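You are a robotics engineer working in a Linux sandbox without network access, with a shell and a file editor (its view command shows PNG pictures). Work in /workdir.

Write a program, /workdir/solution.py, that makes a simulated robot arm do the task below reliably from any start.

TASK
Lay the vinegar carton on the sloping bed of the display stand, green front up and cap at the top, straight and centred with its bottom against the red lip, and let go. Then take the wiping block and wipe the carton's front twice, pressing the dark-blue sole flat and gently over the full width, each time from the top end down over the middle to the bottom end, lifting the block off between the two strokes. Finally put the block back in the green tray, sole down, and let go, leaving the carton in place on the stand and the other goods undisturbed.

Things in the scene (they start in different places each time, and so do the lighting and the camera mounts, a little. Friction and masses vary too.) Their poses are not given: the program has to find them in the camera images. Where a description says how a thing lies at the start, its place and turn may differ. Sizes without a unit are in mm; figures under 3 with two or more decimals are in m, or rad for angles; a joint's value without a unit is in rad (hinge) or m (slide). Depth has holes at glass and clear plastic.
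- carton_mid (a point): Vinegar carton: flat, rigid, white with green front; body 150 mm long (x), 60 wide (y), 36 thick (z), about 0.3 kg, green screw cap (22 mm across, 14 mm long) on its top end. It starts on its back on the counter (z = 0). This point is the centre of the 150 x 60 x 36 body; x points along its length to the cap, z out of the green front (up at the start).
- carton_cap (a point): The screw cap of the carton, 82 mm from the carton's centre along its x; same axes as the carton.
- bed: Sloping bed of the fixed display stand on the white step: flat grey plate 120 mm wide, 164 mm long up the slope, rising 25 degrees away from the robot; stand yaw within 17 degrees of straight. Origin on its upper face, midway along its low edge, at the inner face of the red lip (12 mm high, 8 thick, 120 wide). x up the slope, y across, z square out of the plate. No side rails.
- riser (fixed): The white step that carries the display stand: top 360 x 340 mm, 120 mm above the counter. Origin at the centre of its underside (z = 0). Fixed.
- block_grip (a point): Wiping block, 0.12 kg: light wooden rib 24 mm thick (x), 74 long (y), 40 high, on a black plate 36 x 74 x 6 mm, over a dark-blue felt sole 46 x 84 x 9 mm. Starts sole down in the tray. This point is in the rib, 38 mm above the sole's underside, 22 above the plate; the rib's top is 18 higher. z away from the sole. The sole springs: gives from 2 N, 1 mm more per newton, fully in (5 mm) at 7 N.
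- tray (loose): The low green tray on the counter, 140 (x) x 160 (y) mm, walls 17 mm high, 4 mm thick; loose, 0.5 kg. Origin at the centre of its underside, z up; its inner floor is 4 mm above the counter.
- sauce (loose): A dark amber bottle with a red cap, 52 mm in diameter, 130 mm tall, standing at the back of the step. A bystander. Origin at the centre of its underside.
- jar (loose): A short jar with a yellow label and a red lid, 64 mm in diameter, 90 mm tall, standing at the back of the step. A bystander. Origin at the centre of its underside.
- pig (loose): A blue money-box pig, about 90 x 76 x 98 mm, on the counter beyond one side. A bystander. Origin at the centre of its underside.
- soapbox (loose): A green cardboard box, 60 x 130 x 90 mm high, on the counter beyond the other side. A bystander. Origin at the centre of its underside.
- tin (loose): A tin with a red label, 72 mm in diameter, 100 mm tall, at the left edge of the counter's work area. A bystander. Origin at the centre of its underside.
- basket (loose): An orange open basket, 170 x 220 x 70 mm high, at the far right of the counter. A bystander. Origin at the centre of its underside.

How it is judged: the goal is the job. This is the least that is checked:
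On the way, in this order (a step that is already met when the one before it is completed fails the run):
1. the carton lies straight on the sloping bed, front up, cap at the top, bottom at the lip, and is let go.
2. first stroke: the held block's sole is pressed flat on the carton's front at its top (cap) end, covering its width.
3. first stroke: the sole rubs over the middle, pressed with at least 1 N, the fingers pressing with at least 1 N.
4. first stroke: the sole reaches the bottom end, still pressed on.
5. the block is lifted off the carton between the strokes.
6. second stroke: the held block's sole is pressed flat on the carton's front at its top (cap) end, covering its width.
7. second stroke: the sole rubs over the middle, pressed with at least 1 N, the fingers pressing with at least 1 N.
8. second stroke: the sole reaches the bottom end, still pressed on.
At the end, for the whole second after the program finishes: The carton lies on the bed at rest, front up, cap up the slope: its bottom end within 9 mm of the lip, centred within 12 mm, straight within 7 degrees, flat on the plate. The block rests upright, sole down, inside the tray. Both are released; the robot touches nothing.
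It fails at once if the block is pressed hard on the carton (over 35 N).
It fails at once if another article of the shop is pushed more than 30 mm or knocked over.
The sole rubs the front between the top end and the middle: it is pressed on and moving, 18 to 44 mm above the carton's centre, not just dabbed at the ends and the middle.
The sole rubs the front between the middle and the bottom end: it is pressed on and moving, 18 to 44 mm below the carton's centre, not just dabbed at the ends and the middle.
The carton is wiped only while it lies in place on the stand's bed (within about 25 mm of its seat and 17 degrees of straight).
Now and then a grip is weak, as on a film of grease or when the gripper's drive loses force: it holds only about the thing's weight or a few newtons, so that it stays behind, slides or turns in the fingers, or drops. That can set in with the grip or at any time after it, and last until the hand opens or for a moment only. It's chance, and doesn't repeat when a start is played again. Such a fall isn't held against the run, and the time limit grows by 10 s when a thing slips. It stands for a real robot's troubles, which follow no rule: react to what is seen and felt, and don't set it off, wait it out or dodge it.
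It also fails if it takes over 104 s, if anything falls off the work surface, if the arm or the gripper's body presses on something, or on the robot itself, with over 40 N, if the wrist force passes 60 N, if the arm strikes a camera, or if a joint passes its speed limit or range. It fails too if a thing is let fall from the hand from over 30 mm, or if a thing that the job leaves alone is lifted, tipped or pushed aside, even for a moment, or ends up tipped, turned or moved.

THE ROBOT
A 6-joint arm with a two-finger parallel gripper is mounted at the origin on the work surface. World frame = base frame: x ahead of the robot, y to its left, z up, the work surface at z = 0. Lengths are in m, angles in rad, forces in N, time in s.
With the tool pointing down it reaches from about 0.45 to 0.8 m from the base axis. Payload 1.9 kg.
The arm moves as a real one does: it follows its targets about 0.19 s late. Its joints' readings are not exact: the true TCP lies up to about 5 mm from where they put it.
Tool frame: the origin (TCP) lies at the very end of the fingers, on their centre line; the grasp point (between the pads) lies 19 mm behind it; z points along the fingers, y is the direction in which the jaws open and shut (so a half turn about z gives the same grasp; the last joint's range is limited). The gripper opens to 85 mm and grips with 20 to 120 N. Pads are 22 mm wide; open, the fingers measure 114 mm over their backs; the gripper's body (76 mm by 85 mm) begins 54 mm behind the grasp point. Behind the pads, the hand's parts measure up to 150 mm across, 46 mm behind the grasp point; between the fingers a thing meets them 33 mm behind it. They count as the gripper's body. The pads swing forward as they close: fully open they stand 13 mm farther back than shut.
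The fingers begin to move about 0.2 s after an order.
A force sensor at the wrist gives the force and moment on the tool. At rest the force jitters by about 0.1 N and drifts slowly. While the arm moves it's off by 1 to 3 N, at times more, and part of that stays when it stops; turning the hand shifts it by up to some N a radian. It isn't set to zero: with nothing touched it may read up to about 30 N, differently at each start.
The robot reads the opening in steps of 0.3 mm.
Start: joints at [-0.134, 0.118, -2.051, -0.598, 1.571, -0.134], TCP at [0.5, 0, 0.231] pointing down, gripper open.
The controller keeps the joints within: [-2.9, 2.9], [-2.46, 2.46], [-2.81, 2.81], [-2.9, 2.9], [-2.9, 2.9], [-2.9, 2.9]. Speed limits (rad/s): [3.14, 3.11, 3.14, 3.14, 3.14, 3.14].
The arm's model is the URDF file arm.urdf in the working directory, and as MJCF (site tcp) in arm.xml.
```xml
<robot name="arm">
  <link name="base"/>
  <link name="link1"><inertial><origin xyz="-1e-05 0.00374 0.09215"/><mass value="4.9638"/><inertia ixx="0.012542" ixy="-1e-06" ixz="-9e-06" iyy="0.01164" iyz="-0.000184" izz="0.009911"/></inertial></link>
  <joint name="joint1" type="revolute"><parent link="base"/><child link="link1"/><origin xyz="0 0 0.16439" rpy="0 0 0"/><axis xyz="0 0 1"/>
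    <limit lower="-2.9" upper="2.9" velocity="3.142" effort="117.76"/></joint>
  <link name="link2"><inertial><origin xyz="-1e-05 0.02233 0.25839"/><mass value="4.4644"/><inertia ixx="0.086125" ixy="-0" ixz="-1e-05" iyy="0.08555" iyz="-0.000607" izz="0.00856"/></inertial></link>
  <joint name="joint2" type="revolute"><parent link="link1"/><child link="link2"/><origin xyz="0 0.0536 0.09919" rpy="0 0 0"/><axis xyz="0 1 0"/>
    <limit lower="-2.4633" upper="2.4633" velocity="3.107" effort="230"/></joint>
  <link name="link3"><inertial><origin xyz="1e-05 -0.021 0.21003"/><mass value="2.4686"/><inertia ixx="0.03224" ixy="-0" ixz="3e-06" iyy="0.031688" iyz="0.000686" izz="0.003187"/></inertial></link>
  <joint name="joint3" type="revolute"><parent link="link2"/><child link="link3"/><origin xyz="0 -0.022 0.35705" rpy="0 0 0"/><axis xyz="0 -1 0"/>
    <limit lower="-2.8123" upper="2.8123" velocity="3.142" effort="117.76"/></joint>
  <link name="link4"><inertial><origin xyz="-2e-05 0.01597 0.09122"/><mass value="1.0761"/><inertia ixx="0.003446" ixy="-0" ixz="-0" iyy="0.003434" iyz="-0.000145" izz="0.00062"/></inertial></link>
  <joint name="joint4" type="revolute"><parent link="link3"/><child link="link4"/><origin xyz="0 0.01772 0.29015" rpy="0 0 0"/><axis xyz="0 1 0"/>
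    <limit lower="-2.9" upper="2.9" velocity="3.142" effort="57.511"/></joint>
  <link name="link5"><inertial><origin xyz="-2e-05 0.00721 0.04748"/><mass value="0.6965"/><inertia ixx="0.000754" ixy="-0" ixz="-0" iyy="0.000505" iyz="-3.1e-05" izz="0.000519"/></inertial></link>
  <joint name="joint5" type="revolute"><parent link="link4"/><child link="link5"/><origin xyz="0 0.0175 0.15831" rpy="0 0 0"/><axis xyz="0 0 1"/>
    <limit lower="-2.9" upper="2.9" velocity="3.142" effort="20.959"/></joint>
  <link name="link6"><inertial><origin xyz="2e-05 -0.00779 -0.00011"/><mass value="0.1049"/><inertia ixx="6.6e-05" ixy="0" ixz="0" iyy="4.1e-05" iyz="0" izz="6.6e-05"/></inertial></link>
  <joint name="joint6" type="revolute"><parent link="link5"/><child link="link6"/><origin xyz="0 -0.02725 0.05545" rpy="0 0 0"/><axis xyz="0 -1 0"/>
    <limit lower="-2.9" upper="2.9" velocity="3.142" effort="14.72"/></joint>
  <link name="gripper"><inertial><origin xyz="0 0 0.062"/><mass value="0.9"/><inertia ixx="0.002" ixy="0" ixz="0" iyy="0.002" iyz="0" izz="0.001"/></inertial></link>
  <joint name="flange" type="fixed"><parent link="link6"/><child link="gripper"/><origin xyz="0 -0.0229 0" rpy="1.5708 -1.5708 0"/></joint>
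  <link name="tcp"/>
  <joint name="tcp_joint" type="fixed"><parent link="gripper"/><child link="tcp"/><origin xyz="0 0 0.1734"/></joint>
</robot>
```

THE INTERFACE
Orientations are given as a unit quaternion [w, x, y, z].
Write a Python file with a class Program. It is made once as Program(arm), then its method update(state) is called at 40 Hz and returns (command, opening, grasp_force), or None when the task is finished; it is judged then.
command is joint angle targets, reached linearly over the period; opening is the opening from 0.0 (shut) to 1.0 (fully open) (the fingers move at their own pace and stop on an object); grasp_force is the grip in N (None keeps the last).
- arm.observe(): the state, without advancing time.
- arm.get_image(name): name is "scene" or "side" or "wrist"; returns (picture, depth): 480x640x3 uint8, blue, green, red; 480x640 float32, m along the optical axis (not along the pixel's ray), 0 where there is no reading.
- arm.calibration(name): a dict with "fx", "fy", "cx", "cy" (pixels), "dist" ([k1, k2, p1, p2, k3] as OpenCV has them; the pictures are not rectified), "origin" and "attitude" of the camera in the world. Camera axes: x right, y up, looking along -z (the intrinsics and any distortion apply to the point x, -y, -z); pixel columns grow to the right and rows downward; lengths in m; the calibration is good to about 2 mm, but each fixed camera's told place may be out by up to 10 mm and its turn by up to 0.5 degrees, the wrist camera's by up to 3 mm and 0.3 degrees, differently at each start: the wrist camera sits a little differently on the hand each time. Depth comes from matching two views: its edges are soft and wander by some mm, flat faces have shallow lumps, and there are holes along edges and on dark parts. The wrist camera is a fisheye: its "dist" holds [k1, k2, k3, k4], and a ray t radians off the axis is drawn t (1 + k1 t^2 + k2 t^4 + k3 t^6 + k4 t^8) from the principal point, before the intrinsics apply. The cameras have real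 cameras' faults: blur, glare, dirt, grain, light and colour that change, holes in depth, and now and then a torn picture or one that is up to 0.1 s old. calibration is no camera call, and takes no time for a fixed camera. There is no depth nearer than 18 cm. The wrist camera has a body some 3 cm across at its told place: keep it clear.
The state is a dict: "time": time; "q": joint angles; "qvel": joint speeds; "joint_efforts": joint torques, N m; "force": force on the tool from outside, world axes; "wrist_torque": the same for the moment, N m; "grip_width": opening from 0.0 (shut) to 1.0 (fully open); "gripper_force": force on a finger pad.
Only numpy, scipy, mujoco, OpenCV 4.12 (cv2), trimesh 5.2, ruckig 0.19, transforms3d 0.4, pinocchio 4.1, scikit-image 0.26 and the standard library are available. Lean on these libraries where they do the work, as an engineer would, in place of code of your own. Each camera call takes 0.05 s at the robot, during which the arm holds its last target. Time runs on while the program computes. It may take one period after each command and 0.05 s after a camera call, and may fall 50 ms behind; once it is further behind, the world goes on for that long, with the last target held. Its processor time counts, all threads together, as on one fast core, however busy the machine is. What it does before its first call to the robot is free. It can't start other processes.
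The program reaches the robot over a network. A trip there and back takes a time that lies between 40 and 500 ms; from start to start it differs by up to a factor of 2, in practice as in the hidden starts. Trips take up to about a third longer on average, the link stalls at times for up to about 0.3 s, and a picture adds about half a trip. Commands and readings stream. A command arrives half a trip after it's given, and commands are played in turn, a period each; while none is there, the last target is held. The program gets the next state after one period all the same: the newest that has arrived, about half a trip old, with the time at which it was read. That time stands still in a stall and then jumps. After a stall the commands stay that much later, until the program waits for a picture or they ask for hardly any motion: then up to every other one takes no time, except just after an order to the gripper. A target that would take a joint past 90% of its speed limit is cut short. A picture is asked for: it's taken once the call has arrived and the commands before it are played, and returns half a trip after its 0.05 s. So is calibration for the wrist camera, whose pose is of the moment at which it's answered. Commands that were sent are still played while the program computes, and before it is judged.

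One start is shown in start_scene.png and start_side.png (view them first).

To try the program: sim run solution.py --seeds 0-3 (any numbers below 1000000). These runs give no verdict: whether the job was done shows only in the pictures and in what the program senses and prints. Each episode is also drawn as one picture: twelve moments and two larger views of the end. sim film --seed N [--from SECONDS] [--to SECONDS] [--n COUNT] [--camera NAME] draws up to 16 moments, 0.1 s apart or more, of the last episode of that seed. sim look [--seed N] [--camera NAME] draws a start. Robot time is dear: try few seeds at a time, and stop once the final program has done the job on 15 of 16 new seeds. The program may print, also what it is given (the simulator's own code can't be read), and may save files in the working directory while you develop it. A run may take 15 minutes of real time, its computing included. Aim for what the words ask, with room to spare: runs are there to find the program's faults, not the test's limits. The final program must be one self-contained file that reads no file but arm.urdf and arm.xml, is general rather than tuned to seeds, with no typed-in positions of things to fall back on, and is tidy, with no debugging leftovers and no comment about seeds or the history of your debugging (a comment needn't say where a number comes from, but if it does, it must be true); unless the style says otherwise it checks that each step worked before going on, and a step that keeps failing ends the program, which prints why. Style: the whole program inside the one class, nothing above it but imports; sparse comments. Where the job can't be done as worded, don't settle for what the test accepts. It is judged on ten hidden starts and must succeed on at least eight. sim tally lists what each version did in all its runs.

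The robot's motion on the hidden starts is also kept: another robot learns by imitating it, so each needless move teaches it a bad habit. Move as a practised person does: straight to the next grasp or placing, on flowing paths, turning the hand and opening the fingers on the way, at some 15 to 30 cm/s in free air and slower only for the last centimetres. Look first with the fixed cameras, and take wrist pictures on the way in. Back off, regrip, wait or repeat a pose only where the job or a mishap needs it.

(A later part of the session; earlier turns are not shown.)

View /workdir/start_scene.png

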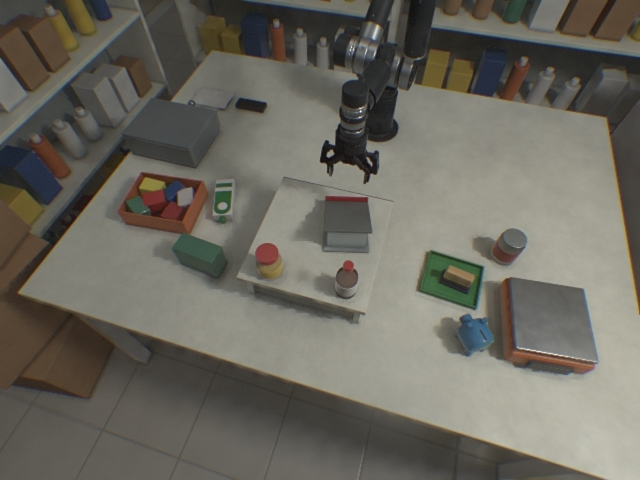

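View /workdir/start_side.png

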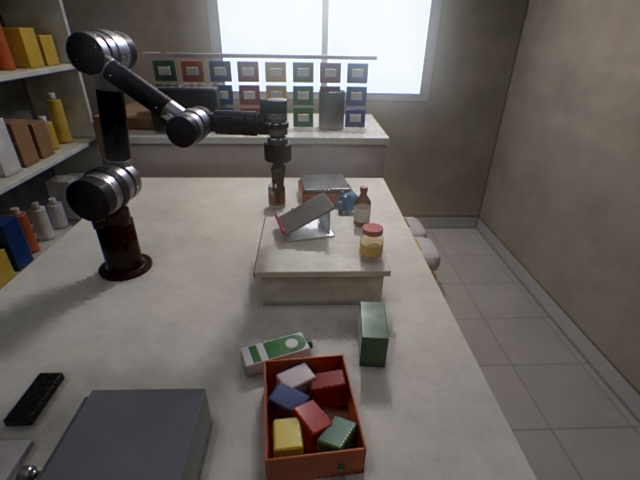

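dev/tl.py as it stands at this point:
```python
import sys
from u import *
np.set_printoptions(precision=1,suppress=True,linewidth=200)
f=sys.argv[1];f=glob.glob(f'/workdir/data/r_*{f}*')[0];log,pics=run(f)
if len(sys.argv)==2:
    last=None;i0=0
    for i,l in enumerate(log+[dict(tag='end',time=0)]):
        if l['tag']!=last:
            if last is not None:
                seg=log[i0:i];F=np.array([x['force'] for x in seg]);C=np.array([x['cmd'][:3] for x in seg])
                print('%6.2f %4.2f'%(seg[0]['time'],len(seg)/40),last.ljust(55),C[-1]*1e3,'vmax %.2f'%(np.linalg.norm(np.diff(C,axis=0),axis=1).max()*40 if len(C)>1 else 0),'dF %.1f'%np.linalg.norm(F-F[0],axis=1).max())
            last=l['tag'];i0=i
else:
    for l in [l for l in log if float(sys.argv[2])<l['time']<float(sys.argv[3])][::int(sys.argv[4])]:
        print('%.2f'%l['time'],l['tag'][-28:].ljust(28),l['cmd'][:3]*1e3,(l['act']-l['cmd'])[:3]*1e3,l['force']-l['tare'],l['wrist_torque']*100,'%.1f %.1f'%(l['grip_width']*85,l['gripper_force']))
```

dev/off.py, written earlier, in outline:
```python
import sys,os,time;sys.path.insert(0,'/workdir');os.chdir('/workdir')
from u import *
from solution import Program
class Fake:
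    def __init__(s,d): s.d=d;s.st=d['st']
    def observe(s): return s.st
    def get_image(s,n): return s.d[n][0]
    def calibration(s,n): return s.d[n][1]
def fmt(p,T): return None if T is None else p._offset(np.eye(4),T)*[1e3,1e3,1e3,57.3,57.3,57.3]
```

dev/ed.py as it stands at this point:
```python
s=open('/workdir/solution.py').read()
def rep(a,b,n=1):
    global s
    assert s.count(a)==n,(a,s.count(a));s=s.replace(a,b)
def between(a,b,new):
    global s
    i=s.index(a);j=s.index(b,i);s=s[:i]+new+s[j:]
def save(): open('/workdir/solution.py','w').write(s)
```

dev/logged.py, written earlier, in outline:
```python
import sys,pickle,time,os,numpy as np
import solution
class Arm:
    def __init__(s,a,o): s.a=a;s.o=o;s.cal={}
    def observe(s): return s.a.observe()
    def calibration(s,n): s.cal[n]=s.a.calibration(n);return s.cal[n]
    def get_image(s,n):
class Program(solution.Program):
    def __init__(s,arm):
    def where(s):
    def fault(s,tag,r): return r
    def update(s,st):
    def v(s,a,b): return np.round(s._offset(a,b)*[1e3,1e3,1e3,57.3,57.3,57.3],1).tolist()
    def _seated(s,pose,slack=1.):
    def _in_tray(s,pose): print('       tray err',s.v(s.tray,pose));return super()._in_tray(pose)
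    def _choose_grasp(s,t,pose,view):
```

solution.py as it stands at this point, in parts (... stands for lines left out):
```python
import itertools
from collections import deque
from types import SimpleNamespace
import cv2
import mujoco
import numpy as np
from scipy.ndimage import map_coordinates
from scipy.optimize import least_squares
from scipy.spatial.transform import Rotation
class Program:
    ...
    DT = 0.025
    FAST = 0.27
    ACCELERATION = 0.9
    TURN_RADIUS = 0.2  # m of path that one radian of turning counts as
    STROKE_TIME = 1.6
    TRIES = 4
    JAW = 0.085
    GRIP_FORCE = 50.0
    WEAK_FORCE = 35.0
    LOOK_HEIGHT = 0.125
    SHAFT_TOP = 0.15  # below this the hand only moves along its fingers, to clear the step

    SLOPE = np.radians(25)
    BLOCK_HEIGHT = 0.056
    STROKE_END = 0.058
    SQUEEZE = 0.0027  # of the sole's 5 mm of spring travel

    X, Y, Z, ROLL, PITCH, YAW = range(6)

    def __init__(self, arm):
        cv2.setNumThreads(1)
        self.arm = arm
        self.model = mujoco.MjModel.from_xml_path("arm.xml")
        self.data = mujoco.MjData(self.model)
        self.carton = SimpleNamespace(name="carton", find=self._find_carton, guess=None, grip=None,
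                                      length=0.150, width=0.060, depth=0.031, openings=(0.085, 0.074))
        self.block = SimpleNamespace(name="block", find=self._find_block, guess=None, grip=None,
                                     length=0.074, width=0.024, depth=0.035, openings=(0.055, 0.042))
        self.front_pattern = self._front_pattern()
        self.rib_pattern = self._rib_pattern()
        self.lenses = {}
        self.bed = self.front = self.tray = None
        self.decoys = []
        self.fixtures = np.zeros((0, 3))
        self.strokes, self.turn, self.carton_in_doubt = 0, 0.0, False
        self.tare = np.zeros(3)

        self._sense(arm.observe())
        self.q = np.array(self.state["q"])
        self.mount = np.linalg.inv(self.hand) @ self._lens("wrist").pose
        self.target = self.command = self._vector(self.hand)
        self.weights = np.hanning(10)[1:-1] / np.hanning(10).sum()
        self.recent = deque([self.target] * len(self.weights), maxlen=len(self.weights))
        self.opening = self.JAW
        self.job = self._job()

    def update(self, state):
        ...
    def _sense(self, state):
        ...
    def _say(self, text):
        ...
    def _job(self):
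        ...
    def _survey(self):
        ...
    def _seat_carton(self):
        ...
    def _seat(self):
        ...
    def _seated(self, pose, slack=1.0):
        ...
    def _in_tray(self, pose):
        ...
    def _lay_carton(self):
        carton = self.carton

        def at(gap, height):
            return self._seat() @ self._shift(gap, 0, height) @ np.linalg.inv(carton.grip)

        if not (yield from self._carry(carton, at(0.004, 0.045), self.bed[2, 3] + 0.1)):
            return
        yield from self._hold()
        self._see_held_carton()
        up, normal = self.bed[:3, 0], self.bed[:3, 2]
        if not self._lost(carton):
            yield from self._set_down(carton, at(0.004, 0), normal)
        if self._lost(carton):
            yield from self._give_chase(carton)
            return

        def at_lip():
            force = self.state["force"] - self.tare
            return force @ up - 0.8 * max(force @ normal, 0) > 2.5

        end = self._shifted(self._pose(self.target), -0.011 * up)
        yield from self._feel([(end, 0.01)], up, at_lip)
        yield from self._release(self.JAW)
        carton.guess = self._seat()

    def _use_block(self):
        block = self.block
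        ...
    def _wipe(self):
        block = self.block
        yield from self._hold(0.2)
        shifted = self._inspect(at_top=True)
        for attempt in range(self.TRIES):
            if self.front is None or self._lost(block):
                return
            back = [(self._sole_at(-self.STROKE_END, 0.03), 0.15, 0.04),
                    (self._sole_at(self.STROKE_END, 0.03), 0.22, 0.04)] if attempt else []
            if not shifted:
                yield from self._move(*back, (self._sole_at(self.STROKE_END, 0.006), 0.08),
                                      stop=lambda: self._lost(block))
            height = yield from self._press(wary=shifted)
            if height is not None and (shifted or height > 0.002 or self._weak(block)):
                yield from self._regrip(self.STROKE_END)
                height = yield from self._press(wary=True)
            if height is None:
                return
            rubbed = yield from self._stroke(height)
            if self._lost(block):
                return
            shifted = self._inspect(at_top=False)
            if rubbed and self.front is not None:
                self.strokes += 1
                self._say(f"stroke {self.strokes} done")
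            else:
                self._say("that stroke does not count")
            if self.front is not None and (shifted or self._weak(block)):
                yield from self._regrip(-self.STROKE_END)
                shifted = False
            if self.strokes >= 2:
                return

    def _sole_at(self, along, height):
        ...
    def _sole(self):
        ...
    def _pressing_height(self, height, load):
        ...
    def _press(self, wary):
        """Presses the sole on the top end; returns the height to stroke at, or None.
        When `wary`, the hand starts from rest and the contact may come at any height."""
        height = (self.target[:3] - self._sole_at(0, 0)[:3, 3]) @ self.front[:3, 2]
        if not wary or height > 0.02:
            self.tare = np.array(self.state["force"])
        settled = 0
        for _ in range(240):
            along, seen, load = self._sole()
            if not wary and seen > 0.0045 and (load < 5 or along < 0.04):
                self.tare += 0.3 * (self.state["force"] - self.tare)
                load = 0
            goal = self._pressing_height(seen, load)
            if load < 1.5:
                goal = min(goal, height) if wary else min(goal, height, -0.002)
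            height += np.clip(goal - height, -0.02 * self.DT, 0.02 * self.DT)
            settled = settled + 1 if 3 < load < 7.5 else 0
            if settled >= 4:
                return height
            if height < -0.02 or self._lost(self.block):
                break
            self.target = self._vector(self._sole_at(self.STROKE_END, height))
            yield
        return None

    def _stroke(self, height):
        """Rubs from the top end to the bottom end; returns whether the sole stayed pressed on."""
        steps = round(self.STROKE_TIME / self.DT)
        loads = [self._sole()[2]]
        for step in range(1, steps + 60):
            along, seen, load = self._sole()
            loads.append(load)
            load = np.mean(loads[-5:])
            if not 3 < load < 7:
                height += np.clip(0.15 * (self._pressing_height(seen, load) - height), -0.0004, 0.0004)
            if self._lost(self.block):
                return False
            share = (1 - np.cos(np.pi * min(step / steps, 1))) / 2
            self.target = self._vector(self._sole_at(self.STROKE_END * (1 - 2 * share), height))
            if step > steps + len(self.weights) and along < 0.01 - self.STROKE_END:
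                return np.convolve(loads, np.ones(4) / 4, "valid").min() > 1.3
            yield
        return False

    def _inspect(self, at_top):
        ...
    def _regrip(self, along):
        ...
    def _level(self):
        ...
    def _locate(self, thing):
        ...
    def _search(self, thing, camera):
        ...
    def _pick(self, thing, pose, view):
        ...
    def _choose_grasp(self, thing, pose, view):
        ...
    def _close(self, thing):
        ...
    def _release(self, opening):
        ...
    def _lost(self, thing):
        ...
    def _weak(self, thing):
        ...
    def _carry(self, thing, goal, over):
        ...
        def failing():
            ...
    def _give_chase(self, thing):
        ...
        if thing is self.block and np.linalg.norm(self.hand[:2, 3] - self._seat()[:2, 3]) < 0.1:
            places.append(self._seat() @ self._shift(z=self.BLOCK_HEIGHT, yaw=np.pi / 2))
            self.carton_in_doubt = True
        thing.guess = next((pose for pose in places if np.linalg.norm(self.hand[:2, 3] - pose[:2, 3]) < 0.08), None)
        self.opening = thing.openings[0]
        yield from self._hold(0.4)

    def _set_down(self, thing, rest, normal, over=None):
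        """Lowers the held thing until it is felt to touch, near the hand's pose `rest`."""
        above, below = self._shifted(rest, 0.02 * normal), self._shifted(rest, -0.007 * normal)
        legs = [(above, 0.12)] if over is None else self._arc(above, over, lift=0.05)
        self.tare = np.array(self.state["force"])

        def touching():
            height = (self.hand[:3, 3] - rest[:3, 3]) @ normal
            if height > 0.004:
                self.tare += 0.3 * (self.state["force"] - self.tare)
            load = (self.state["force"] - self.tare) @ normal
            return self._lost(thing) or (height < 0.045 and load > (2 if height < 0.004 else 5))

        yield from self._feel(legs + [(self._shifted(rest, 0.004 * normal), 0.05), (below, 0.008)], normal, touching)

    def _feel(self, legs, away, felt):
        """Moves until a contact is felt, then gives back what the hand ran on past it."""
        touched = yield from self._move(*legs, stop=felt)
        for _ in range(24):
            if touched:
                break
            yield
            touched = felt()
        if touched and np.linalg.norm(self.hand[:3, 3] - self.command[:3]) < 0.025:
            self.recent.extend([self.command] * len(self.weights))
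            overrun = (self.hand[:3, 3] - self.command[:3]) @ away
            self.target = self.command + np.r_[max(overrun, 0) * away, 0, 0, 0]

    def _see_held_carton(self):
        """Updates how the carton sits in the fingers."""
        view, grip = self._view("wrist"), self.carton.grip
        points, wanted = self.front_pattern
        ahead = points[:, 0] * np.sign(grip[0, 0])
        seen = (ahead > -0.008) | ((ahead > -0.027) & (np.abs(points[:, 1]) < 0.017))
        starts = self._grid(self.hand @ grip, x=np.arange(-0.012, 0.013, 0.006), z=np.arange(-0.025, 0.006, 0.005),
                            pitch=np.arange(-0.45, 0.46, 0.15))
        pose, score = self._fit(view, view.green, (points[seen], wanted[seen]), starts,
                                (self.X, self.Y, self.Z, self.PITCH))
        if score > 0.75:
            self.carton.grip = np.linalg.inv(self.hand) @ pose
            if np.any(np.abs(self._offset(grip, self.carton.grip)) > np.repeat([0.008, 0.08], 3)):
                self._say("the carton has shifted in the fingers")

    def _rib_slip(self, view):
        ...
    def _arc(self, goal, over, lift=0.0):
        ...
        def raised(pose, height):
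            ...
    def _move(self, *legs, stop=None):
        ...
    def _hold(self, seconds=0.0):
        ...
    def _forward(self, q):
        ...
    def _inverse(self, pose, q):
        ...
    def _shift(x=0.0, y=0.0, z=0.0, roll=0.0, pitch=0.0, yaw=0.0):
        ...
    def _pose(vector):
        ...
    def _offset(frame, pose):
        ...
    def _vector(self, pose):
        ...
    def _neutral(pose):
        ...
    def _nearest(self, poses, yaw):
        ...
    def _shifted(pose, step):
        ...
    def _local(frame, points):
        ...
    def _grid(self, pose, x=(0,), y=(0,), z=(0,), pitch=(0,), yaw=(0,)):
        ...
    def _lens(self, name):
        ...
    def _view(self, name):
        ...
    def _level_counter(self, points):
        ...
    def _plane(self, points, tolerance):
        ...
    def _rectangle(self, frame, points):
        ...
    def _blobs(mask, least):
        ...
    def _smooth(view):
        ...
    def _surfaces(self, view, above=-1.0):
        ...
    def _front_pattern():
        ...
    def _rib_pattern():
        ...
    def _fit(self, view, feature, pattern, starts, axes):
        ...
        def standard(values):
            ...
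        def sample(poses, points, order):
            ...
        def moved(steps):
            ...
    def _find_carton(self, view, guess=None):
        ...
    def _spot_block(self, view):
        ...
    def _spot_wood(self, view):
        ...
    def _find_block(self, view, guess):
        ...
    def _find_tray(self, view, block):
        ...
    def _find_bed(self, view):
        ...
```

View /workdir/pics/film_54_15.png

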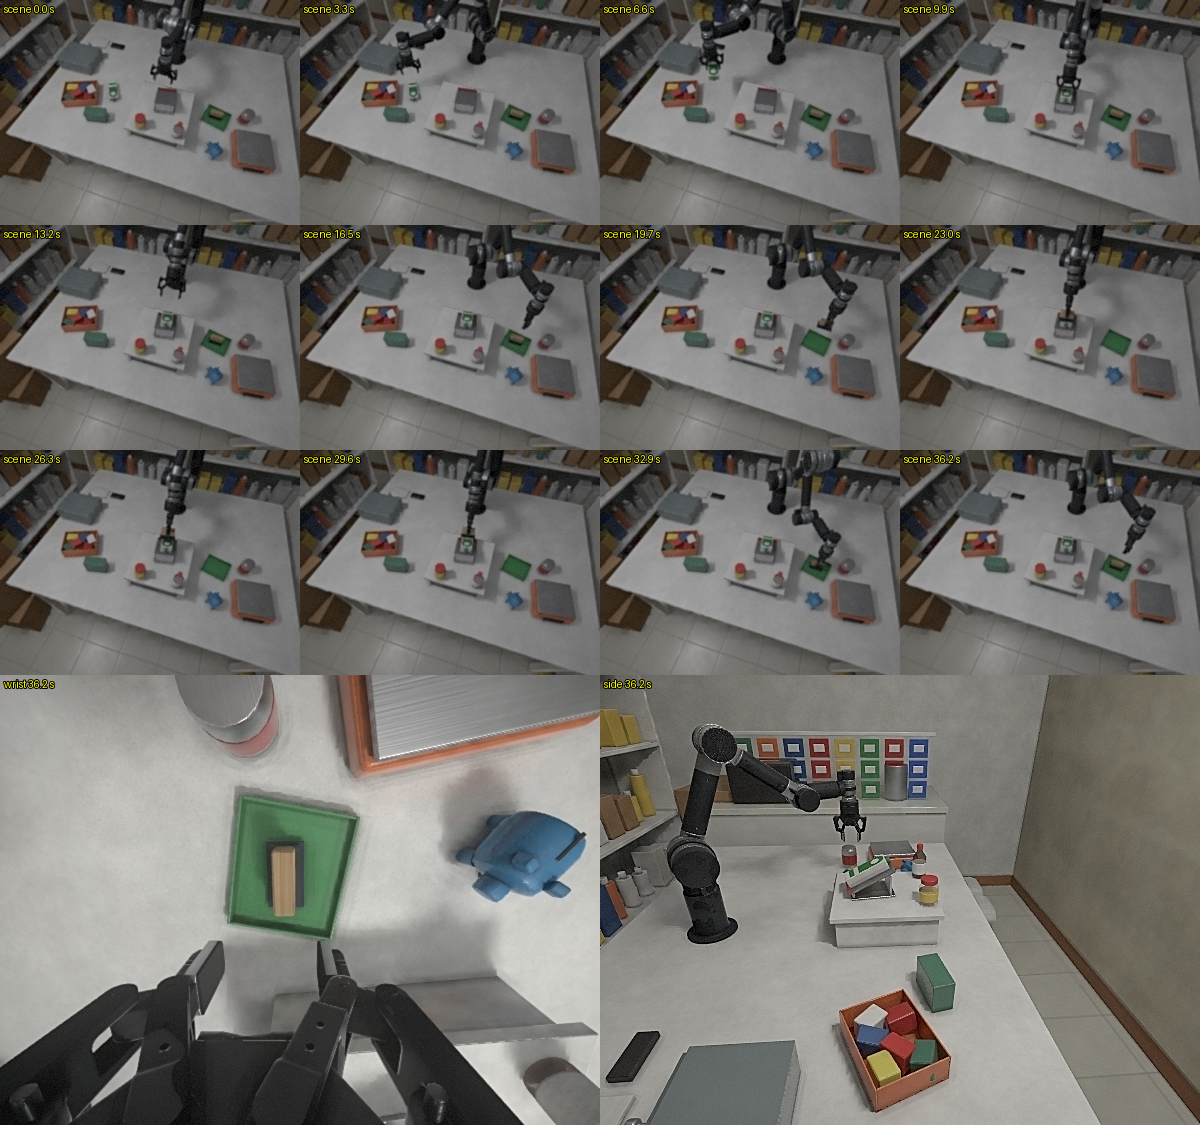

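```bash
cd /workdir/dev; python tl.py 7351321853 29.4 30.2 1 | cut -c1-110; cat > v9.py <<'E'
from off import *
for f in sorted(glob.glob('data/r_*')):
    log,pics=run(f)
    w=pics[1];a=Fake({'st':w[3],'wrist':(w[1],w[2]),'scene':(pics[0][1],pics[0][2])});p=Program(a);list(p._survey())
    o=[]
    for n,r,c,st,tag in pics[2:]:
        v=(p._forward(st['q']+.01*st['qvel'])-p._forward(st['q']))[:3,3]*1e5;o.append('%s(%.0f,%.0f)'%(tag.split('/')[-2][:5],np.hypot(*v[:2]),v[2]))
        if '_see_held' in tag: a.d[n]=(r,c);a.st=st;p.carton.grip=p._shift(z=.031);p._see_held_carton()
    rest=p._seat()@np.linalg.inv(p.carton.grip);B=p.bed[:3,:3]
    L=[l for l in log if '_lay_carton' in l['tag'] and '_feel' in l['tag']]
    h=next(((l['act'][:3]-rest[:3,3])@B for l in L if (l['force']-l['tare'])@B[:,2]>2),None)
    x=next(((l['act'][:3]-rest[:3,3])@B for l in L if (l['force']-l['tare'])@B[:,0]-.8*max(0,(l['force']-l['tare'])@B[:,2])>2.5),None)
    print(f[-14:-4],h*1e3,None if x is None else x*1e3,fmt(p,p.carton.grip)[[0,1,2,4]],*o)
E
python v9.py
```

```text
29.43 _use_block/_wipe/_stroke     [515.9  20.4 213.6] [ 39.4 -10.9  18.6] [0.3 0.7 3.7] [11.2 -5.4 -5.4] 23.2
29.45 _use_block/_wipe/_stroke     [514.2  20.8 212.8] [ 38.7 -10.7  18.2] [0.2 1.  3.8] [11.1 -4.5 -5.7] 23.2
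29.48 _use_block/_wipe/_stroke     [512.6  21.2 212. ] [ 37.8 -10.4  17.8] [0.2 0.6 4.6] [11.8 -4.4 -4.5] 23.2
29.50 _use_block/_wipe/_stroke     [511.1  21.6 211.3] [ 36.8 -10.2  17.4] [-0.5  0.7  4.5] [11.5 -4.6 -5.7] 2
29.52 _use_block/_wipe/_stroke     [509.7  22.  210.6] [35.8 -9.9 16.8] [-0.1  0.3  4.6] [12.2 -5.1 -5.3] 23.2
29.55 _use_block/_wipe/_stroke     [508.5  22.3 210. ] [34.6 -9.6 16.3] [-0.6  0.5  4.6] [11.5 -3.8 -5.5] 23.2
29.57 _use_block/_wipe/_stroke     [507.3  22.6 209.5] [33.4 -9.3 15.7] [0.2 0.6 4.3] [11.8 -3.9 -4.7] 23.2 50
29.60 _use_block/_wipe/_stroke     [506.2  22.9 209. ] [32.1 -8.9 15.1] [-0.2  0.2  3.8] [11.7 -4.2 -5.7] 23.2
29.61 _use_block/_wipe/_stroke     [505.3  23.1 208.5] [32.3 -9.  15.1] [-0.2  0.1  3.7] [11.8 -4.4 -6.3] 23.2
29.63 _use_block/_wipe/_stroke     [504.4  23.4 208.1] [30.8 -8.6 14.4] [-0.1  1.1  3.3] [12.4 -4.1 -5.4] 23.2
29.66 _use_block/_wipe/_stroke     [503.7  23.5 207.7] [29.2 -8.2 13.7] [-0.2  1.2  3.8] [12.3 -3.  -5.2] 23.2
29.71 _use_block/_wipe/_stroke     [503.1  23.7 207.5] [25.4 -7.2 12. ] [-0.3  0.8  3.8] [12.8 -1.3 -6.4] 23.2
29.72 _use_block/_wipe/_stroke     [502.6  23.8 207.2] [25.2 -7.1 12. ] [-0.5  0.2  3.7] [13.3 -0.5 -6.2] 23.2
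29.73 _use_block/_wipe/_stroke     [502.2  23.9 207. ] [24.9 -7.  11.9] [-0.1  0.4  3.9] [12.1 -0.4 -5.5] 23.2
29.75 _use_block/_wipe/_stroke     [502.   24.  206.9] [23.  -6.6 11.1] [-0.5  1.   3.7] [12.5  1.9 -5.8] 23.2
29.77 _use_block/_wipe/_stroke     [501.8  24.  206.8] [21.2 -6.1 10.4] [-0.1  1.   3.7] [12.3  3.7 -5.9] 23.2
29.82 _use_block/_wipe/_stroke     [501.7  24.  206.8] [17.4 -5.1  9.1] [0.4 1.  3.6] [12.1  8.1 -6.3] 23.2 50
29.85 _use_block/_wipe/_stroke     [501.7  24.1 206.8] [15.7 -4.7  8.5] [0.2 1.1 3.5] [12.7 10.3 -7. ] 23.2 50
29.88 _use_block/_wipe/_stroke     [501.7  24.1 206.8] [14.  -4.3  7.9] [-0.2  0.8  1.6] [11.7 31.3 -9. ] 23.2
29.90 _use_block/_wipe/_stroke     [501.7  24.1 206.8] [12.3 -3.8  7.2] [0.3 0.6 0.8] [11.3 33.4 -8.4] 23.2 50
29.92 _use_block/_wipe/_stroke     [501.7  24.1 206.8] [11.2 -3.6  6.7] [0.3 0.8 0.6] [11.5 34.7 -8.1] 23.2 50
29.94 _use_block/_wipe/_stroke     [501.7  24.  206.7] [ 9.7 -3.1  6. ] [-0.7  0.6  0.8] [12.  34.8 -8.4] 23.2
29.98 _use_block/_wipe/_move       [501.8  24.  206.6] [ 0.7 -0.1  0.9] [-0.3  0.5  2. ] [11.3 28.5 -8.7] 23.2
6850625156 [ 4.2 -0.1  0.7] None [-0.1  1.8 25.6 -0.3] _loca(1,-9) _see_(24,-21) _loca(2,-2) _loca(3,-11) _insp(11,-6) _insp(4,-5) _insp(3,-4) _loca(6,3)
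6939930235 [4.1 0.  1. ] None [ 0.7  1.1 31.  -0.2] _loca(3,-6) _see_(28,-20) _loca(8,-4) _loca(3,-12) _insp(25,-2) _insp(8,-8) _insp(4,-4) _loca(8,4)
7105680331 [3.6 0.9 3.1] None [-0.1 -1.1 31.2  1.9] _loca(1,-9) _see_(17,-14) _loca(3,2) _loca(2,-12) _insp(12,-6) _insp(6,-4) _insp(5,-4) _loca(6,5)
7351321853 [4.1 0.  0.5] None [ 1.  -0.7 31.5 -0.1] _loca(3,-8) _see_(21,-9) _loca(1,2) _loca(3,-13) _insp(9,-6) _insp(3,-2) _insp(5,-3) _insp(1,-1) _loca(7,3)
5296540424 [4.3 0.  1.1] None [ 1.1  0.3 31.2 -0. ] _loca(3,-7) _see_(19,-4) _loca(2,2) _loca(2,-11) _insp(5,-3) _insp(5,-1) _insp(7,-2) _loca(9,2)
5358283914 [ 4.2 -0.   1.3] None [ 0.1 -1.4 31.3  0.1] _loca(1,-9) _see_(19,-15) _loca(1,4) _loca(5,-9) _insp(22,-1) _insp(5,-1) _insp(7,-2) _loca(7,5)
6196671770 [4.2 0.  0.3] None [ 0.4 -0.7 30.8 -0.2] _loca(0,-6) _see_(20,0) _loca(4,-3) _loca(1,-9) _insp(11,-6) _insp(4,-1) _insp(2,-1) _loca(4,6)
5031640278 [ 4.1 -0.1  0. ] None [ 0.9  2.9 29.7  0.1] _loca(2,-8) _see_(21,-18) _loca(3,-1) _loca(3,-9) _insp(8,-3) _insp(4,-3) _insp(7,-5) _loca(5,6)
```

```bash
cd /workdir/dev; python - <<'E'
from ed import *
rep("SQUEEZE = 0.0027","SQUEEZE = 0.0038")
rep("if 3 < load < 7.5 else 0","if 3.5 < load < 9 else 0");rep("if not 3 < load < 7:","if not 4.5 < load < 8.5:")
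rep("min(goal, height, -0.002)","min(goal, height, -0.003)")
rep("(load < 5 or along < 0.04)","(load < 5 or along < 0.04)")
rep("height > 0.002 or","height > 0.001 or")
between("    def _set_down(","    def _see_held_carton",'''    def _set_down(self, thing, rest, normal, over=None):
        """Lowers the held thing until it is felt to touch, near the hand's pose `rest`."""
        above = self._shifted(rest, 0.02 * normal)
        legs = [(above, 0.12)] if over is None else self._arc(above, over, lift=0.05)
        legs += [(self._shifted(rest, 0.006 * normal), 0.05), (self._shifted(rest, thing.landing * normal), 0.02)]
        self.tare = np.array(self.state["force"])

        def touching():
            height = (self.hand[:3, 3] - rest[:3, 3]) @ normal
            if height > 0.005:
                self.tare += 0.3 * (self.state["force"] - self.tare)
            load = (self.state["force"] - self.tare) @ normal
            return self._lost(thing) or (height < 0.045 and load > (2 if height < 0.005 else 5))

        yield from self._feel(legs, normal, touching)

    def _feel(self, legs, away, felt):
        """Moves and then creeps on until a contact is felt, never far ahead of the measured hand,
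        and gives back what the command ran on past the contact."""
        touched, crept = (yield from self._move(*legs, stop=felt)), 0.0
        while not touched and crept < 0.009:
            lead = (self.hand[:3, 3] - self.target[:3]) @ away
            step = self.DT * (0.012 if lead < 0.002 else 0.002)
            self.target, crept = self.target - np.r_[step * away, 0, 0, 0], crept + step
            yield
            touched = felt()
        if touched and np.linalg.norm(self.hand[:3, 3] - self.command[:3]) < 0.025:
            self.recent.extend([self.command] * len(self.weights))
            overrun = (self.hand[:3, 3] - self.command[:3]) @ away
            self.target = self.command + np.r_[max(overrun, 0) * away, 0, 0, 0]

''')
rep('''        end = self._shifted(self._pose(self.target), -0.011 * up)
        yield from self._feel([(end, 0.01)], up, at_lip)''','''        yield from self._feel([(self._shifted(self._pose(self.target), -0.004 * up), 0.015)], up, at_lip)''')
rep('''length=0.150, width=0.060, depth=0.031, openings=(0.085, 0.074))''','''length=0.150, width=0.060, depth=0.031, landing=0.001, openings=(0.085, 0.074))''')
rep('''length=0.074, width=0.024, depth=0.035, openings=(0.055, 0.042))''','''length=0.074, width=0.024, depth=0.035, landing=-0.002, openings=(0.055, 0.042))''')
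save()
E
cat > faults.py <<'E'
import sys;sys.path.insert(0,'/workdir/dev')
import logged
class Base(logged.Program):
    n=0;m=0
    def fault(s,tag,r):
        if r is None: return r
        if s.TAG in tag: s.n+=1
        if s.n>=s.AT*40 and s.m<s.LEN*40:
            s.m+=1
            if s.m==1: print('FAULT',s.state['time'],s.command[:3].round(3))
            return r[0],s.W/.085,r[2]
        return r
E
mk(){ echo "import sys;sys.path.insert(0,'/workdir/dev')
from faults import Base
class Program(Base): TAG='$2';AT=$3;W=$4;LEN=$5" > f_$1.py; }
mk c1 _lay_carton/_carry 0.3 .064 .4; mk c2 _lay_carton/_carry 1.2 .064 .4; mk c3 _lay_carton/_carry 1.8 .064 .4
mk b1 _use_block/_carry 0.5 .028 .4; mk b2 _use_block/_carry 1.7 .028 .4; mk b3 _use_block/_set_down 0.8 .028 .4
cd ..; mv data/r_* data/old; for x in c1:20 c2:21 c3:22; do sim run dev/f_${x%:*}.py --seeds ${x#*:} ; done
```

```text
seed 20: stopped at 6.49 s: the force at the wrist passed 60 N (6.49 s)
  peaks (forces smoothed over 0.04 s; joint_speed as a share of its limit): {'wrist_N': 60.37, 'joint_speed': 0.2}
  printed:
    /workdir/data/r_1799218981703724560.pkl
           grasp carton [556.6, -354.5, 40.0, 0.0, -0.2, 14.7] [-0.0, 0.0, -31.0, 0.0, 0.0, 0.0] 0.085
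      5.4 s: weak grip on the carton, putting it back
    FAULT 5.4167 [ 0.557 -0.355  0.03 ]
seed 20 drawn, picture: /workdir/pics/film_55_20.png
1 run
seed 21: ran (41.25 s, 0.1 s of it while the program computed)
  peaks (forces smoothed over 0.04 s; joint_speed as a share of its limit): {'wrist_N': 13.66, 'joint_speed': 0.45}
  printed:
    /workdir/data/r_1799219000664090900.pkl
           grasp carton [416.4, -341.3, 38.4, -0.4, -0.2, -17.5] [-0.0, 0.0, -31.0, -0.0, 0.0, -0.0] 0.085
    FAULT 6.1 [ 0.43  -0.286  0.242]
      7.0 s: the carton slipped out
           grasp carton [460.2, -244.2, 39.8, -0.3, -0.3, -41.9] [-0.0, 0.0, -31.0, -0.0, 0.0, 0.0] 0.085
           seat err [-0.4, -0.1, 0.8, -0.1, -0.2, 0.1]
     19.3 s: carton seated
           grasp block [550.0, 334.8, 63.1, -0.0, 0.6, 100.1] [0.0, -0.0, -35.0, -0.0, 0.0, -0.0] 0.055
           seat err [0.2, 0.1, 0.8, -0.1, -0.2, -0.1]
           stroke h -4.4 load 4.1..7.2 mean 5.7 True
           seat err [-2.8, 1.8, 0.7, -0.1, -0.2, -0.1]
     30.7 s: stroke 1 done
           stroke h -4.0 load 2.3..6.5 mean 5.2 True
           seat err [-3.1, 2.1, 0.7, -0.1, -0.2, -0.1]
     34.8 s: stroke 2 done
           tray err [-1.6, -0.6, 1.4, -0.1, -0.1, 0.7]
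     39.9 s: done: carton on the stand, wiped twice, block back in the tray
seed 21 drawn, picture: /workdir/pics/film_56_21.png
1 run
seed 22: ran (42.38 s, 0.2 s of it while the program computed)
  peaks (forces smoothed over 0.04 s; joint_speed as a share of its limit): {'wrist_N': 11.97, 'joint_speed': 0.37}
  printed:
    /workdir/data/r_1799219058173243559.pkl
           grasp carton [567.9, -246.7, 38.9, -0.1, -0.5, 2.0] [0.0, 0.0, -31.0, -0.0, -0.0, -0.0] 0.085
    FAULT 6.2583 [ 0.609 -0.06   0.243]
      7.0 s: the carton has shifted in the fingers
      7.5 s: the carton slipped out
           seat err [-61.0, -2.0, 10.7, -0.1, 7.6, -0.2]
           grasp carton [558.8, -59.4, 202.1, 2.2, -17.3, 7.5] [0.0, 0.0, -31.0, -0.0, 0.0, -0.0] 0.085
           seat err [-0.7, 3.0, 0.7, -0.3, -0.5, 0.4]
     19.2 s: carton seated
           grasp block [517.1, 332.2, 61.5, 0.2, 0.0, 110.4] [-0.0, 0.0, -35.0, -0.0, -0.0, 180.0] 0.055
           seat err [1.0, 2.3, 0.8, -0.3, -0.5, 0.4]
           stroke h -6.2 load 4.6..7.6 mean 6.5 True
           seat err [-4.3, 3.5, 0.7, -0.3, -0.5, 0.3]
     31.4 s: stroke 1 done
           stroke h -6.3 load 4.3..7.9 mean 6.6 True
           seat err [-3.9, 3.5, 0.7, -0.3, -0.5, 0.3]
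     35.6 s: stroke 2 done
           tray err [-1.0, 0.8, 2.6, -0.2, -0.3, 0.4]
     41.0 s: done: carton on the stand, wiped twice, block back in the tray
seed 22 drawn, picture: /workdir/pics/film_57_22.png
1 run
```

```bash
cd /workdir/dev; python tl.py 1703724560 4.6 7 1 | cut -c1-130
```

```text
4.61 _seat_carton/_pick/_close    [ 556.7 -354.5    9. ] [-2.  -0.9  9.8] [ 6.4 -1.3  1.1] [-5.  -6.3 11.8] 84.8 0.0
4.63 _seat_carton/_pick/_close    [ 556.7 -354.5    9. ] [-1.9 -0.6  8. ] [ 6.  -1.2  0.8] [-4.6 -5.3 11. ] 84.8 0.0
4.67 _seat_carton/_pick/_close    [ 556.7 -354.5    9. ] [-1.9 -0.2  5.7] [ 5.7 -1.9  0.4] [-5.5 -6.2 11.8] 84.8 0.0
4.69 _seat_carton/_pick/_close    [ 556.7 -354.5    9. ] [-2.   0.1  4.2] [ 5.5 -1.3  0.8] [-4.7 -5.8 12.8] 84.8 0.0
4.72 _seat_carton/_pick/_close    [ 556.7 -354.5    9. ] [-2.   0.4  2.8] [ 5.3 -1.4  1. ] [-4.9 -4.2 11.7] 84.8 0.0
4.74 _seat_carton/_pick/_close    [ 556.7 -354.5    9. ] [-2.   0.6  1.7] [ 5.2 -1.5  0.7] [-4.6 -4.8 11.5] 84.8 0.0
4.77 _seat_carton/_pick/_close    [ 556.7 -354.5    9. ] [-1.9  0.7  1. ] [ 5.6 -1.8  0.7] [-3.5 -5.2 11.6] 84.8 0.0
4.79 _seat_carton/_pick/_close    [ 556.7 -354.5    9. ] [-1.7  0.7  0.5] [ 5.3 -1.7  1.1] [-4.2 -5.3 11.5] 84.8 0.0
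4.82 _seat_carton/_pick/_close    [ 556.7 -354.5    9. ] [-1.5  0.7  0.2] [ 5.7 -1.6  1.1] [-5.5 -4.5 12.2] 84.8 0.0
4.84 _seat_carton/_pick/_close    [ 556.7 -354.5    9. ] [-1.2  0.6  0.1] [ 5.4 -1.6  1.3] [-5.  -4.8 11.5] 84.8 0.0
4.87 _seat_carton/_pick/_close    [ 556.7 -354.5    9. ] [-1.   0.5  0.1] [ 5.5 -1.7  1.3] [-6.2 -6.3 11. ] 84.8 0.0
4.88 _seat_carton/_pick/_close    [ 556.7 -354.5    9. ] [-0.8  0.4  0.1] [ 5.4 -1.5  1.3] [-6.3 -4.9 11.9] 84.8 0.0
4.91 _seat_carton/_pick/_close    [ 556.7 -354.5    9. ] [-0.6  0.3  0.2] [ 5.2 -1.7  1. ] [-5.2 -5.4 11.6] 83.5 0.0
4.94 _seat_carton/_pick/_close    [ 556.7 -354.5    9. ] [-0.4  0.2  0.3] [ 5.2 -1.8  1.4] [-5.7 -5.6 11.9] 79.5 0.0
4.97 _seat_carton/_pick/_close    [ 556.7 -354.5    9. ] [-0.3  0.1  0.4] [ 5.4 -1.6  1.5] [-5.6 -5.1 11.7] 76.2 0.0
4.99 _seat_carton/_pick/_close    [ 556.7 -354.5    9. ] [-0.2  0.1  0.4] [ 5.3 -1.7  1.4] [-5.7 -5.9 11.6] 72.9 0.0
5.02 _seat_carton/_pick/_close    [ 556.7 -354.5    9. ] [-0.1  0.1  0.4] [ 5.2 -1.7  1.4] [-5.4 -4.5 11.8] 69.6 0.0
5.04 _seat_carton/_pick/_close    [ 556.7 -354.5    9. ] [-0.1  0.   0.4] [ 5.1 -1.8  1.4] [-4.9 -6.2 12.1] 66.0 0.0
5.06 _seat_carton/_pick/_close    [ 556.7 -354.5    9. ] [-0.1  0.   0.4] [ 5.3 -2.   1.6] [-5.1 -4.9 12.2] 63.6 0.0
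5.08 _seat_carton/_pick/_close    [ 556.7 -354.5    9. ] [-0.1  0.   0.4] [ 5.3 -1.7  1.3] [-5.6 -5.3 11.6] 60.0 0.0
5.10 _seat_carton/_pick/_close    [ 556.7 -354.5    9. ] [ 0.2 -0.1  0.8] [ 6.1 -2.7  2.4] [-17.8  -7.5  11.5] 58.7 57.6
5.12 ton/_lay_carton/_carry/_move [ 556.7 -354.5    9. ] [ 0.3 -0.2  0.7] [ 0.3  1.6 16.7] [84.  96.4 12.7] 58.7 57.9
5.14 ton/_lay_carton/_carry/_move [ 556.7 -354.5    9. ] [ 0.4 -0.2  0.7] [ 5.8 -1.9 -0.7] [-7.9 -4.6 12.1] 58.7 55.5
5.19 ton/_lay_carton/_carry/_move [ 556.7 -354.5    9.2] [ 0.4 -0.2  0.5] [ 4.3 -1.5  4.2] [15.8 17.4 12.4] 58.7 56.1
5.22 ton/_lay_carton/_carry/_move [ 556.7 -354.5    9.6] [ 0.4 -0.2  0.1] [ 4.4 -1.6  4.1] [14.2 16.8 11.9] 58.7 56.1
5.24 ton/_lay_carton/_carry/_move [ 556.7 -354.5   10.3] [ 0.4 -0.2 -0.6] [ 4.5 -1.5  4.2] [16.1 17.3 12.4] 58.7 56.1
5.27 ton/_lay_carton/_carry/_move [ 556.7 -354.5   11.5] [ 0.4 -0.2 -1.8] [ 4.5 -1.4  3.9] [16.4 16.8 12.1] 58.7 56.1
5.29 ton/_lay_carton/_carry/_move [ 556.7 -354.5   13.2] [ 0.4 -0.2 -3.5] [ 5.7 -2.2  2.3] [-24.8 -16.   14.4] 58.7 55.9
5.32 ton/_lay_carton/_carry/_move [ 556.7 -354.5   15.4] [ 0.4 -0.2 -5.7] [ 5.1 -1.8  3.8] [-14.3  -5.1  16. ] 58.7 56.0
5.34 ton/_lay_carton/_carry/_move [ 556.7 -354.5   18.2] [ 0.4 -0.2 -8.6] [ 4.8 -1.3  5. ] [-7.9  5.5 15.2] 58.7 56.2
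5.37 ton/_lay_carton/_carry/_move [ 556.7 -354.5   21.6] [  0.4  -0.2 -12. ] [ 6.1 -2.7  1.1] [-28.1 -21.4  14.1] 58.7 51.2
5.39 ton/_lay_carton/_carry/_move [ 556.7 -354.5   25.5] [  0.4  -0.2 -16. ] [ 5.1 -1.9  1.2] [-14.1  -3.9  10.8] 59.0 35.1
5.42 _carry/_set_down/_feel/_move [ 556.7 -354.5   29.8] [  0.4  -0.2 -20.4] [0. 0. 0.] [-16.3 -14.7  10.1] 59.3 29.5
5.44 _carry/_set_down/_feel/_move [ 556.6 -354.5   34.1] [  0.4  -0.2 -24.6] [ 0.3 -0.3  0.6] [-17.7 -16.   12. ] 59.3 28.3
5.47 _carry/_set_down/_feel/_move [ 556.6 -354.5   37.6] [  0.4  -0.2 -28.2] [ 0.6 -0.4 -0.4] [-25.1 -22.2  12.4] 59.3 28.2
5.49 _carry/_set_down/_feel/_move [ 556.6 -354.5   39.9] [  0.4  -0.2 -30.5] [ 0.6 -0.5 -0.4] [-25.2 -22.9  12.9] 59.3 27.9
5.52 _carry/_set_down/_feel/_move [ 556.6 -354.5   40.8] [  0.4  -0.2 -31.4] [ 0.6 -0.6 -0.3] [-26.5 -23.6  12.1] 59.3 27.8
5.54 _carry/_set_down/_feel/_move [ 556.6 -354.5   40.3] [  0.4  -0.2 -30.9] [ 0.8 -0.6 -0.4] [-26.2 -24.9  12.2] 59.3 27.7
5.55 _carry/_set_down/_feel/_move [ 556.6 -354.5   38.9] [  0.4  -0.2 -29.4] [ 0.6 -0.7 -0.4] [-26.7 -23.7  12.1] 59.3 27.7
5.58 _carry/_set_down/_feel/_move [ 556.6 -354.5   36.9] [  0.4  -0.2 -27.4] [ 1.1 -0.9 -1. ] [-30.6 -30.1  12.3] 59.3 27.7
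5.61 _carry/_set_down/_feel/_move [ 556.6 -354.5   34.7] [  0.2  -0.  -25.2] [ 0.  -0.1 -4.1] [-19.8 -16.1  12.4] 59.3 27.4
5.63 _carry/_set_down/_feel/_move [ 556.6 -354.5   32.5] [ -0.    0.2 -22.8] [ 0.   0.1 -4.6] [-17.7 -11.9  12.2] 59.3 27.2
5.65 _carry/_set_down/_feel/_move [ 556.7 -354.5   30.6] [ -0.2   0.3 -20.3] [-0.4 -0.2 -4.9] [-17.4 -10.4  11.8] 59.3 26.8
5.67 _carry/_set_down/_feel/_move [ 556.7 -354.5   28.9] [ -0.4   0.4 -17.3] [-1.  -0.1 -4.9] [-17.6  -7.9  11.5] 59.3 25.7
5.70 _carry/_set_down/_feel/_move [ 556.7 -354.5   27.4] [ -0.3   0.4 -13.7] [-1.8  0.8 -4.7] [-1.2 -2.6 11.4] 59.3 24.0
5.74 _carry/_set_down/_feel/_move [ 556.7 -354.5   26.1] [-0.   0.2 -7.4] [-0.9  0.8 -2.6] [ 4.7 -1.6 11.1] 59.3 20.1
5.77 _carry/_set_down/_feel/_move [ 556.7 -354.5   24.9] [ 0.3 -0.1 -2.4] [-0.   0.6 -0.7] [ 8.8 -1.2 11. ] 59.3 17.2
5.79 _carry/_set_down/_feel/_move [ 556.7 -354.5   23.6] [ 0.7 -0.4  2.7] [-0.4  0.7 -0.8] [12.2 -0.1 11.3] 59.3 14.1
5.82 _carry/_set_down/_feel/_move [ 556.7 -354.5   22.4] [ 1.  -0.7  7.7] [ 0.3  0.6 -0.4] [14.3  0.1 11. ] 59.7 1.1
5.84 _carry/_set_down/_feel/_move [ 556.7 -354.5   21.1] [ 1.5 -1.  12.3] [ 0.4 -0.5  0.5] [-4.3 -4.  11.7] 62.6 0.0
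5.87 _carry/_set_down/_feel/_move [ 556.7 -354.5   19.9] [ 1.9 -1.3 16.2] [0.2 0.1 0.8] [-4.7 -5.1 12. ] 63.6 0.0
5.89 _carry/_set_down/_feel/_move [ 556.7 -354.5   18.6] [ 2.2 -1.6 19.3] [ 0.1 -0.2  0.4] [-5.4 -6.  12.1] 64.0 0.0
5.92 _carry/_set_down/_feel/_move [ 556.7 -354.5   17.5] [ 2.3 -1.7 21.3] [ 0.1 -0.6  0.2] [-5.6 -4.8 11.8] 64.0 0.0
5.92 _carry/_set_down/_feel/_move [ 556.7 -354.5   16.4] [ 2.3 -1.7 22.5] [ 0.2 -0.6  0.3] [-6.  -7.2 11.1] 64.0 0.0
5.95 _carry/_set_down/_feel/_move [ 556.7 -354.5   15.5] [ 2.1 -1.6 23.1] [-0.4 -0.1 -1.2] [-4.1 -3.2 11.5] 64.0 0.0
5.97 _carry/_set_down/_feel/_move [ 556.7 -354.5   14.7] [ 1.9 -1.4 23.3] [ 0.1 -0.1  0.7] [-5.9 -6.8 10.8] 64.0 0.0
6.01 _carry/_set_down/_feel/_move [ 556.7 -354.5   14.1] [ 1.3 -0.9 22.3] [-0.4  0.1 -0.3] [-5.  -4.7 12.1] 64.0 0.0
6.03 _carry/_set_down/_feel/_move [ 556.7 -354.5   13.5] [ 0.9 -0.6 21.2] [-0.5 -0.1 -0.7] [-2.8 -4.4 11.1] 64.0 0.0
6.07 _carry/_set_down/_feel/_move [ 556.7 -354.5   13. ] [ 0.6 -0.3 19.5] [ 0.2 -0.3 -0.3] [-4.9 -4.1 11.6] 64.0 0.0
6.09 _carry/_set_down/_feel/_move [ 556.7 -354.5   12.5] [ 0.4 -0.2 18.3] [-0.1  0.4 -0.2] [-5.  -5.4 11.9] 64.0 0.0
6.12 _carry/_set_down/_feel/_move [ 556.7 -354.5   12. ] [ 0.3 -0.1 17.1] [ 0.2  0.5 -0.2] [-5.6 -4.4 11.9] 64.0 0.0
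6.14 _carry/_set_down/_feel/_move [ 556.7 -354.5   11.6] [ 0.2 -0.  15.9] [ 0.3 -0.   0.4] [-4.9 -5.5 12. ] 64.0 0.0
6.17 _carry/_set_down/_feel/_move [ 556.7 -354.5   11.1] [ 0.   0.1 14.6] [ 0.2 -0.1  0.3] [-5.4 -5.3 12. ] 64.0 0.0
6.19 arton/_carry/_set_down/_feel [ 556.7 -354.5   10.7] [-0.1  0.2 13.4] [ 0.3  0.  -0.3] [-5.4 -5.  11.6] 64.0 0.0
6.21 arton/_carry/_set_down/_feel [ 556.7 -354.5   10.4] [-0.2  0.3 12.6] [ 0.1 -0.2  0.1] [-5.5 -5.8 11.7] 64.0 0.0
6.22 arton/_carry/_set_down/_feel [ 556.7 -354.5   10.1] [-0.2  0.3 12.3] [ 0.1 -0.   0.1] [-5.4 -5.3 12. ] 63.3 0.0
6.24 arton/_carry/_set_down/_feel [ 556.7 -354.5   10. ] [-0.2  0.2 11.2] [ 1.3 -2.1  2.3] [-44.8 -22.6  11.7] 60.7 0.6
6.29 /_lay_carton/_carry/_release [ 556.7 -354.5   10.3] [ 0.8 -0.5 10.6] [-6.8  5.  22.9] [200.2 192.2  16.6] 58.3 49.8
6.32 /_lay_carton/_carry/_release [ 556.7 -354.5   11.3] [ 1.2 -0.8  9.6] [-10.2   6.   28.3] [237.9 257.8  20.8] 58.3 50.4
6.34 /_lay_carton/_carry/_release [ 556.7 -354.5   13.1] [ 1.5 -1.   7.7] [-13.    7.8  34.6] [290.5 308.8  22.3] 58.3 51.0
6.37 /_lay_carton/_carry/_release [ 556.7 -354.5   15.4] [ 1.9 -1.2  5.4] [-13.4   8.2  35.6] [303.1 313.8  25.8] 58.3 51.1
6.38 /_lay_carton/_carry/_release [ 556.7 -354.5   17.8] [ 2.  -1.3  3. ] [-13.2   8.   36.1] [306.2 316.6  25.8] 58.3 51.1
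```

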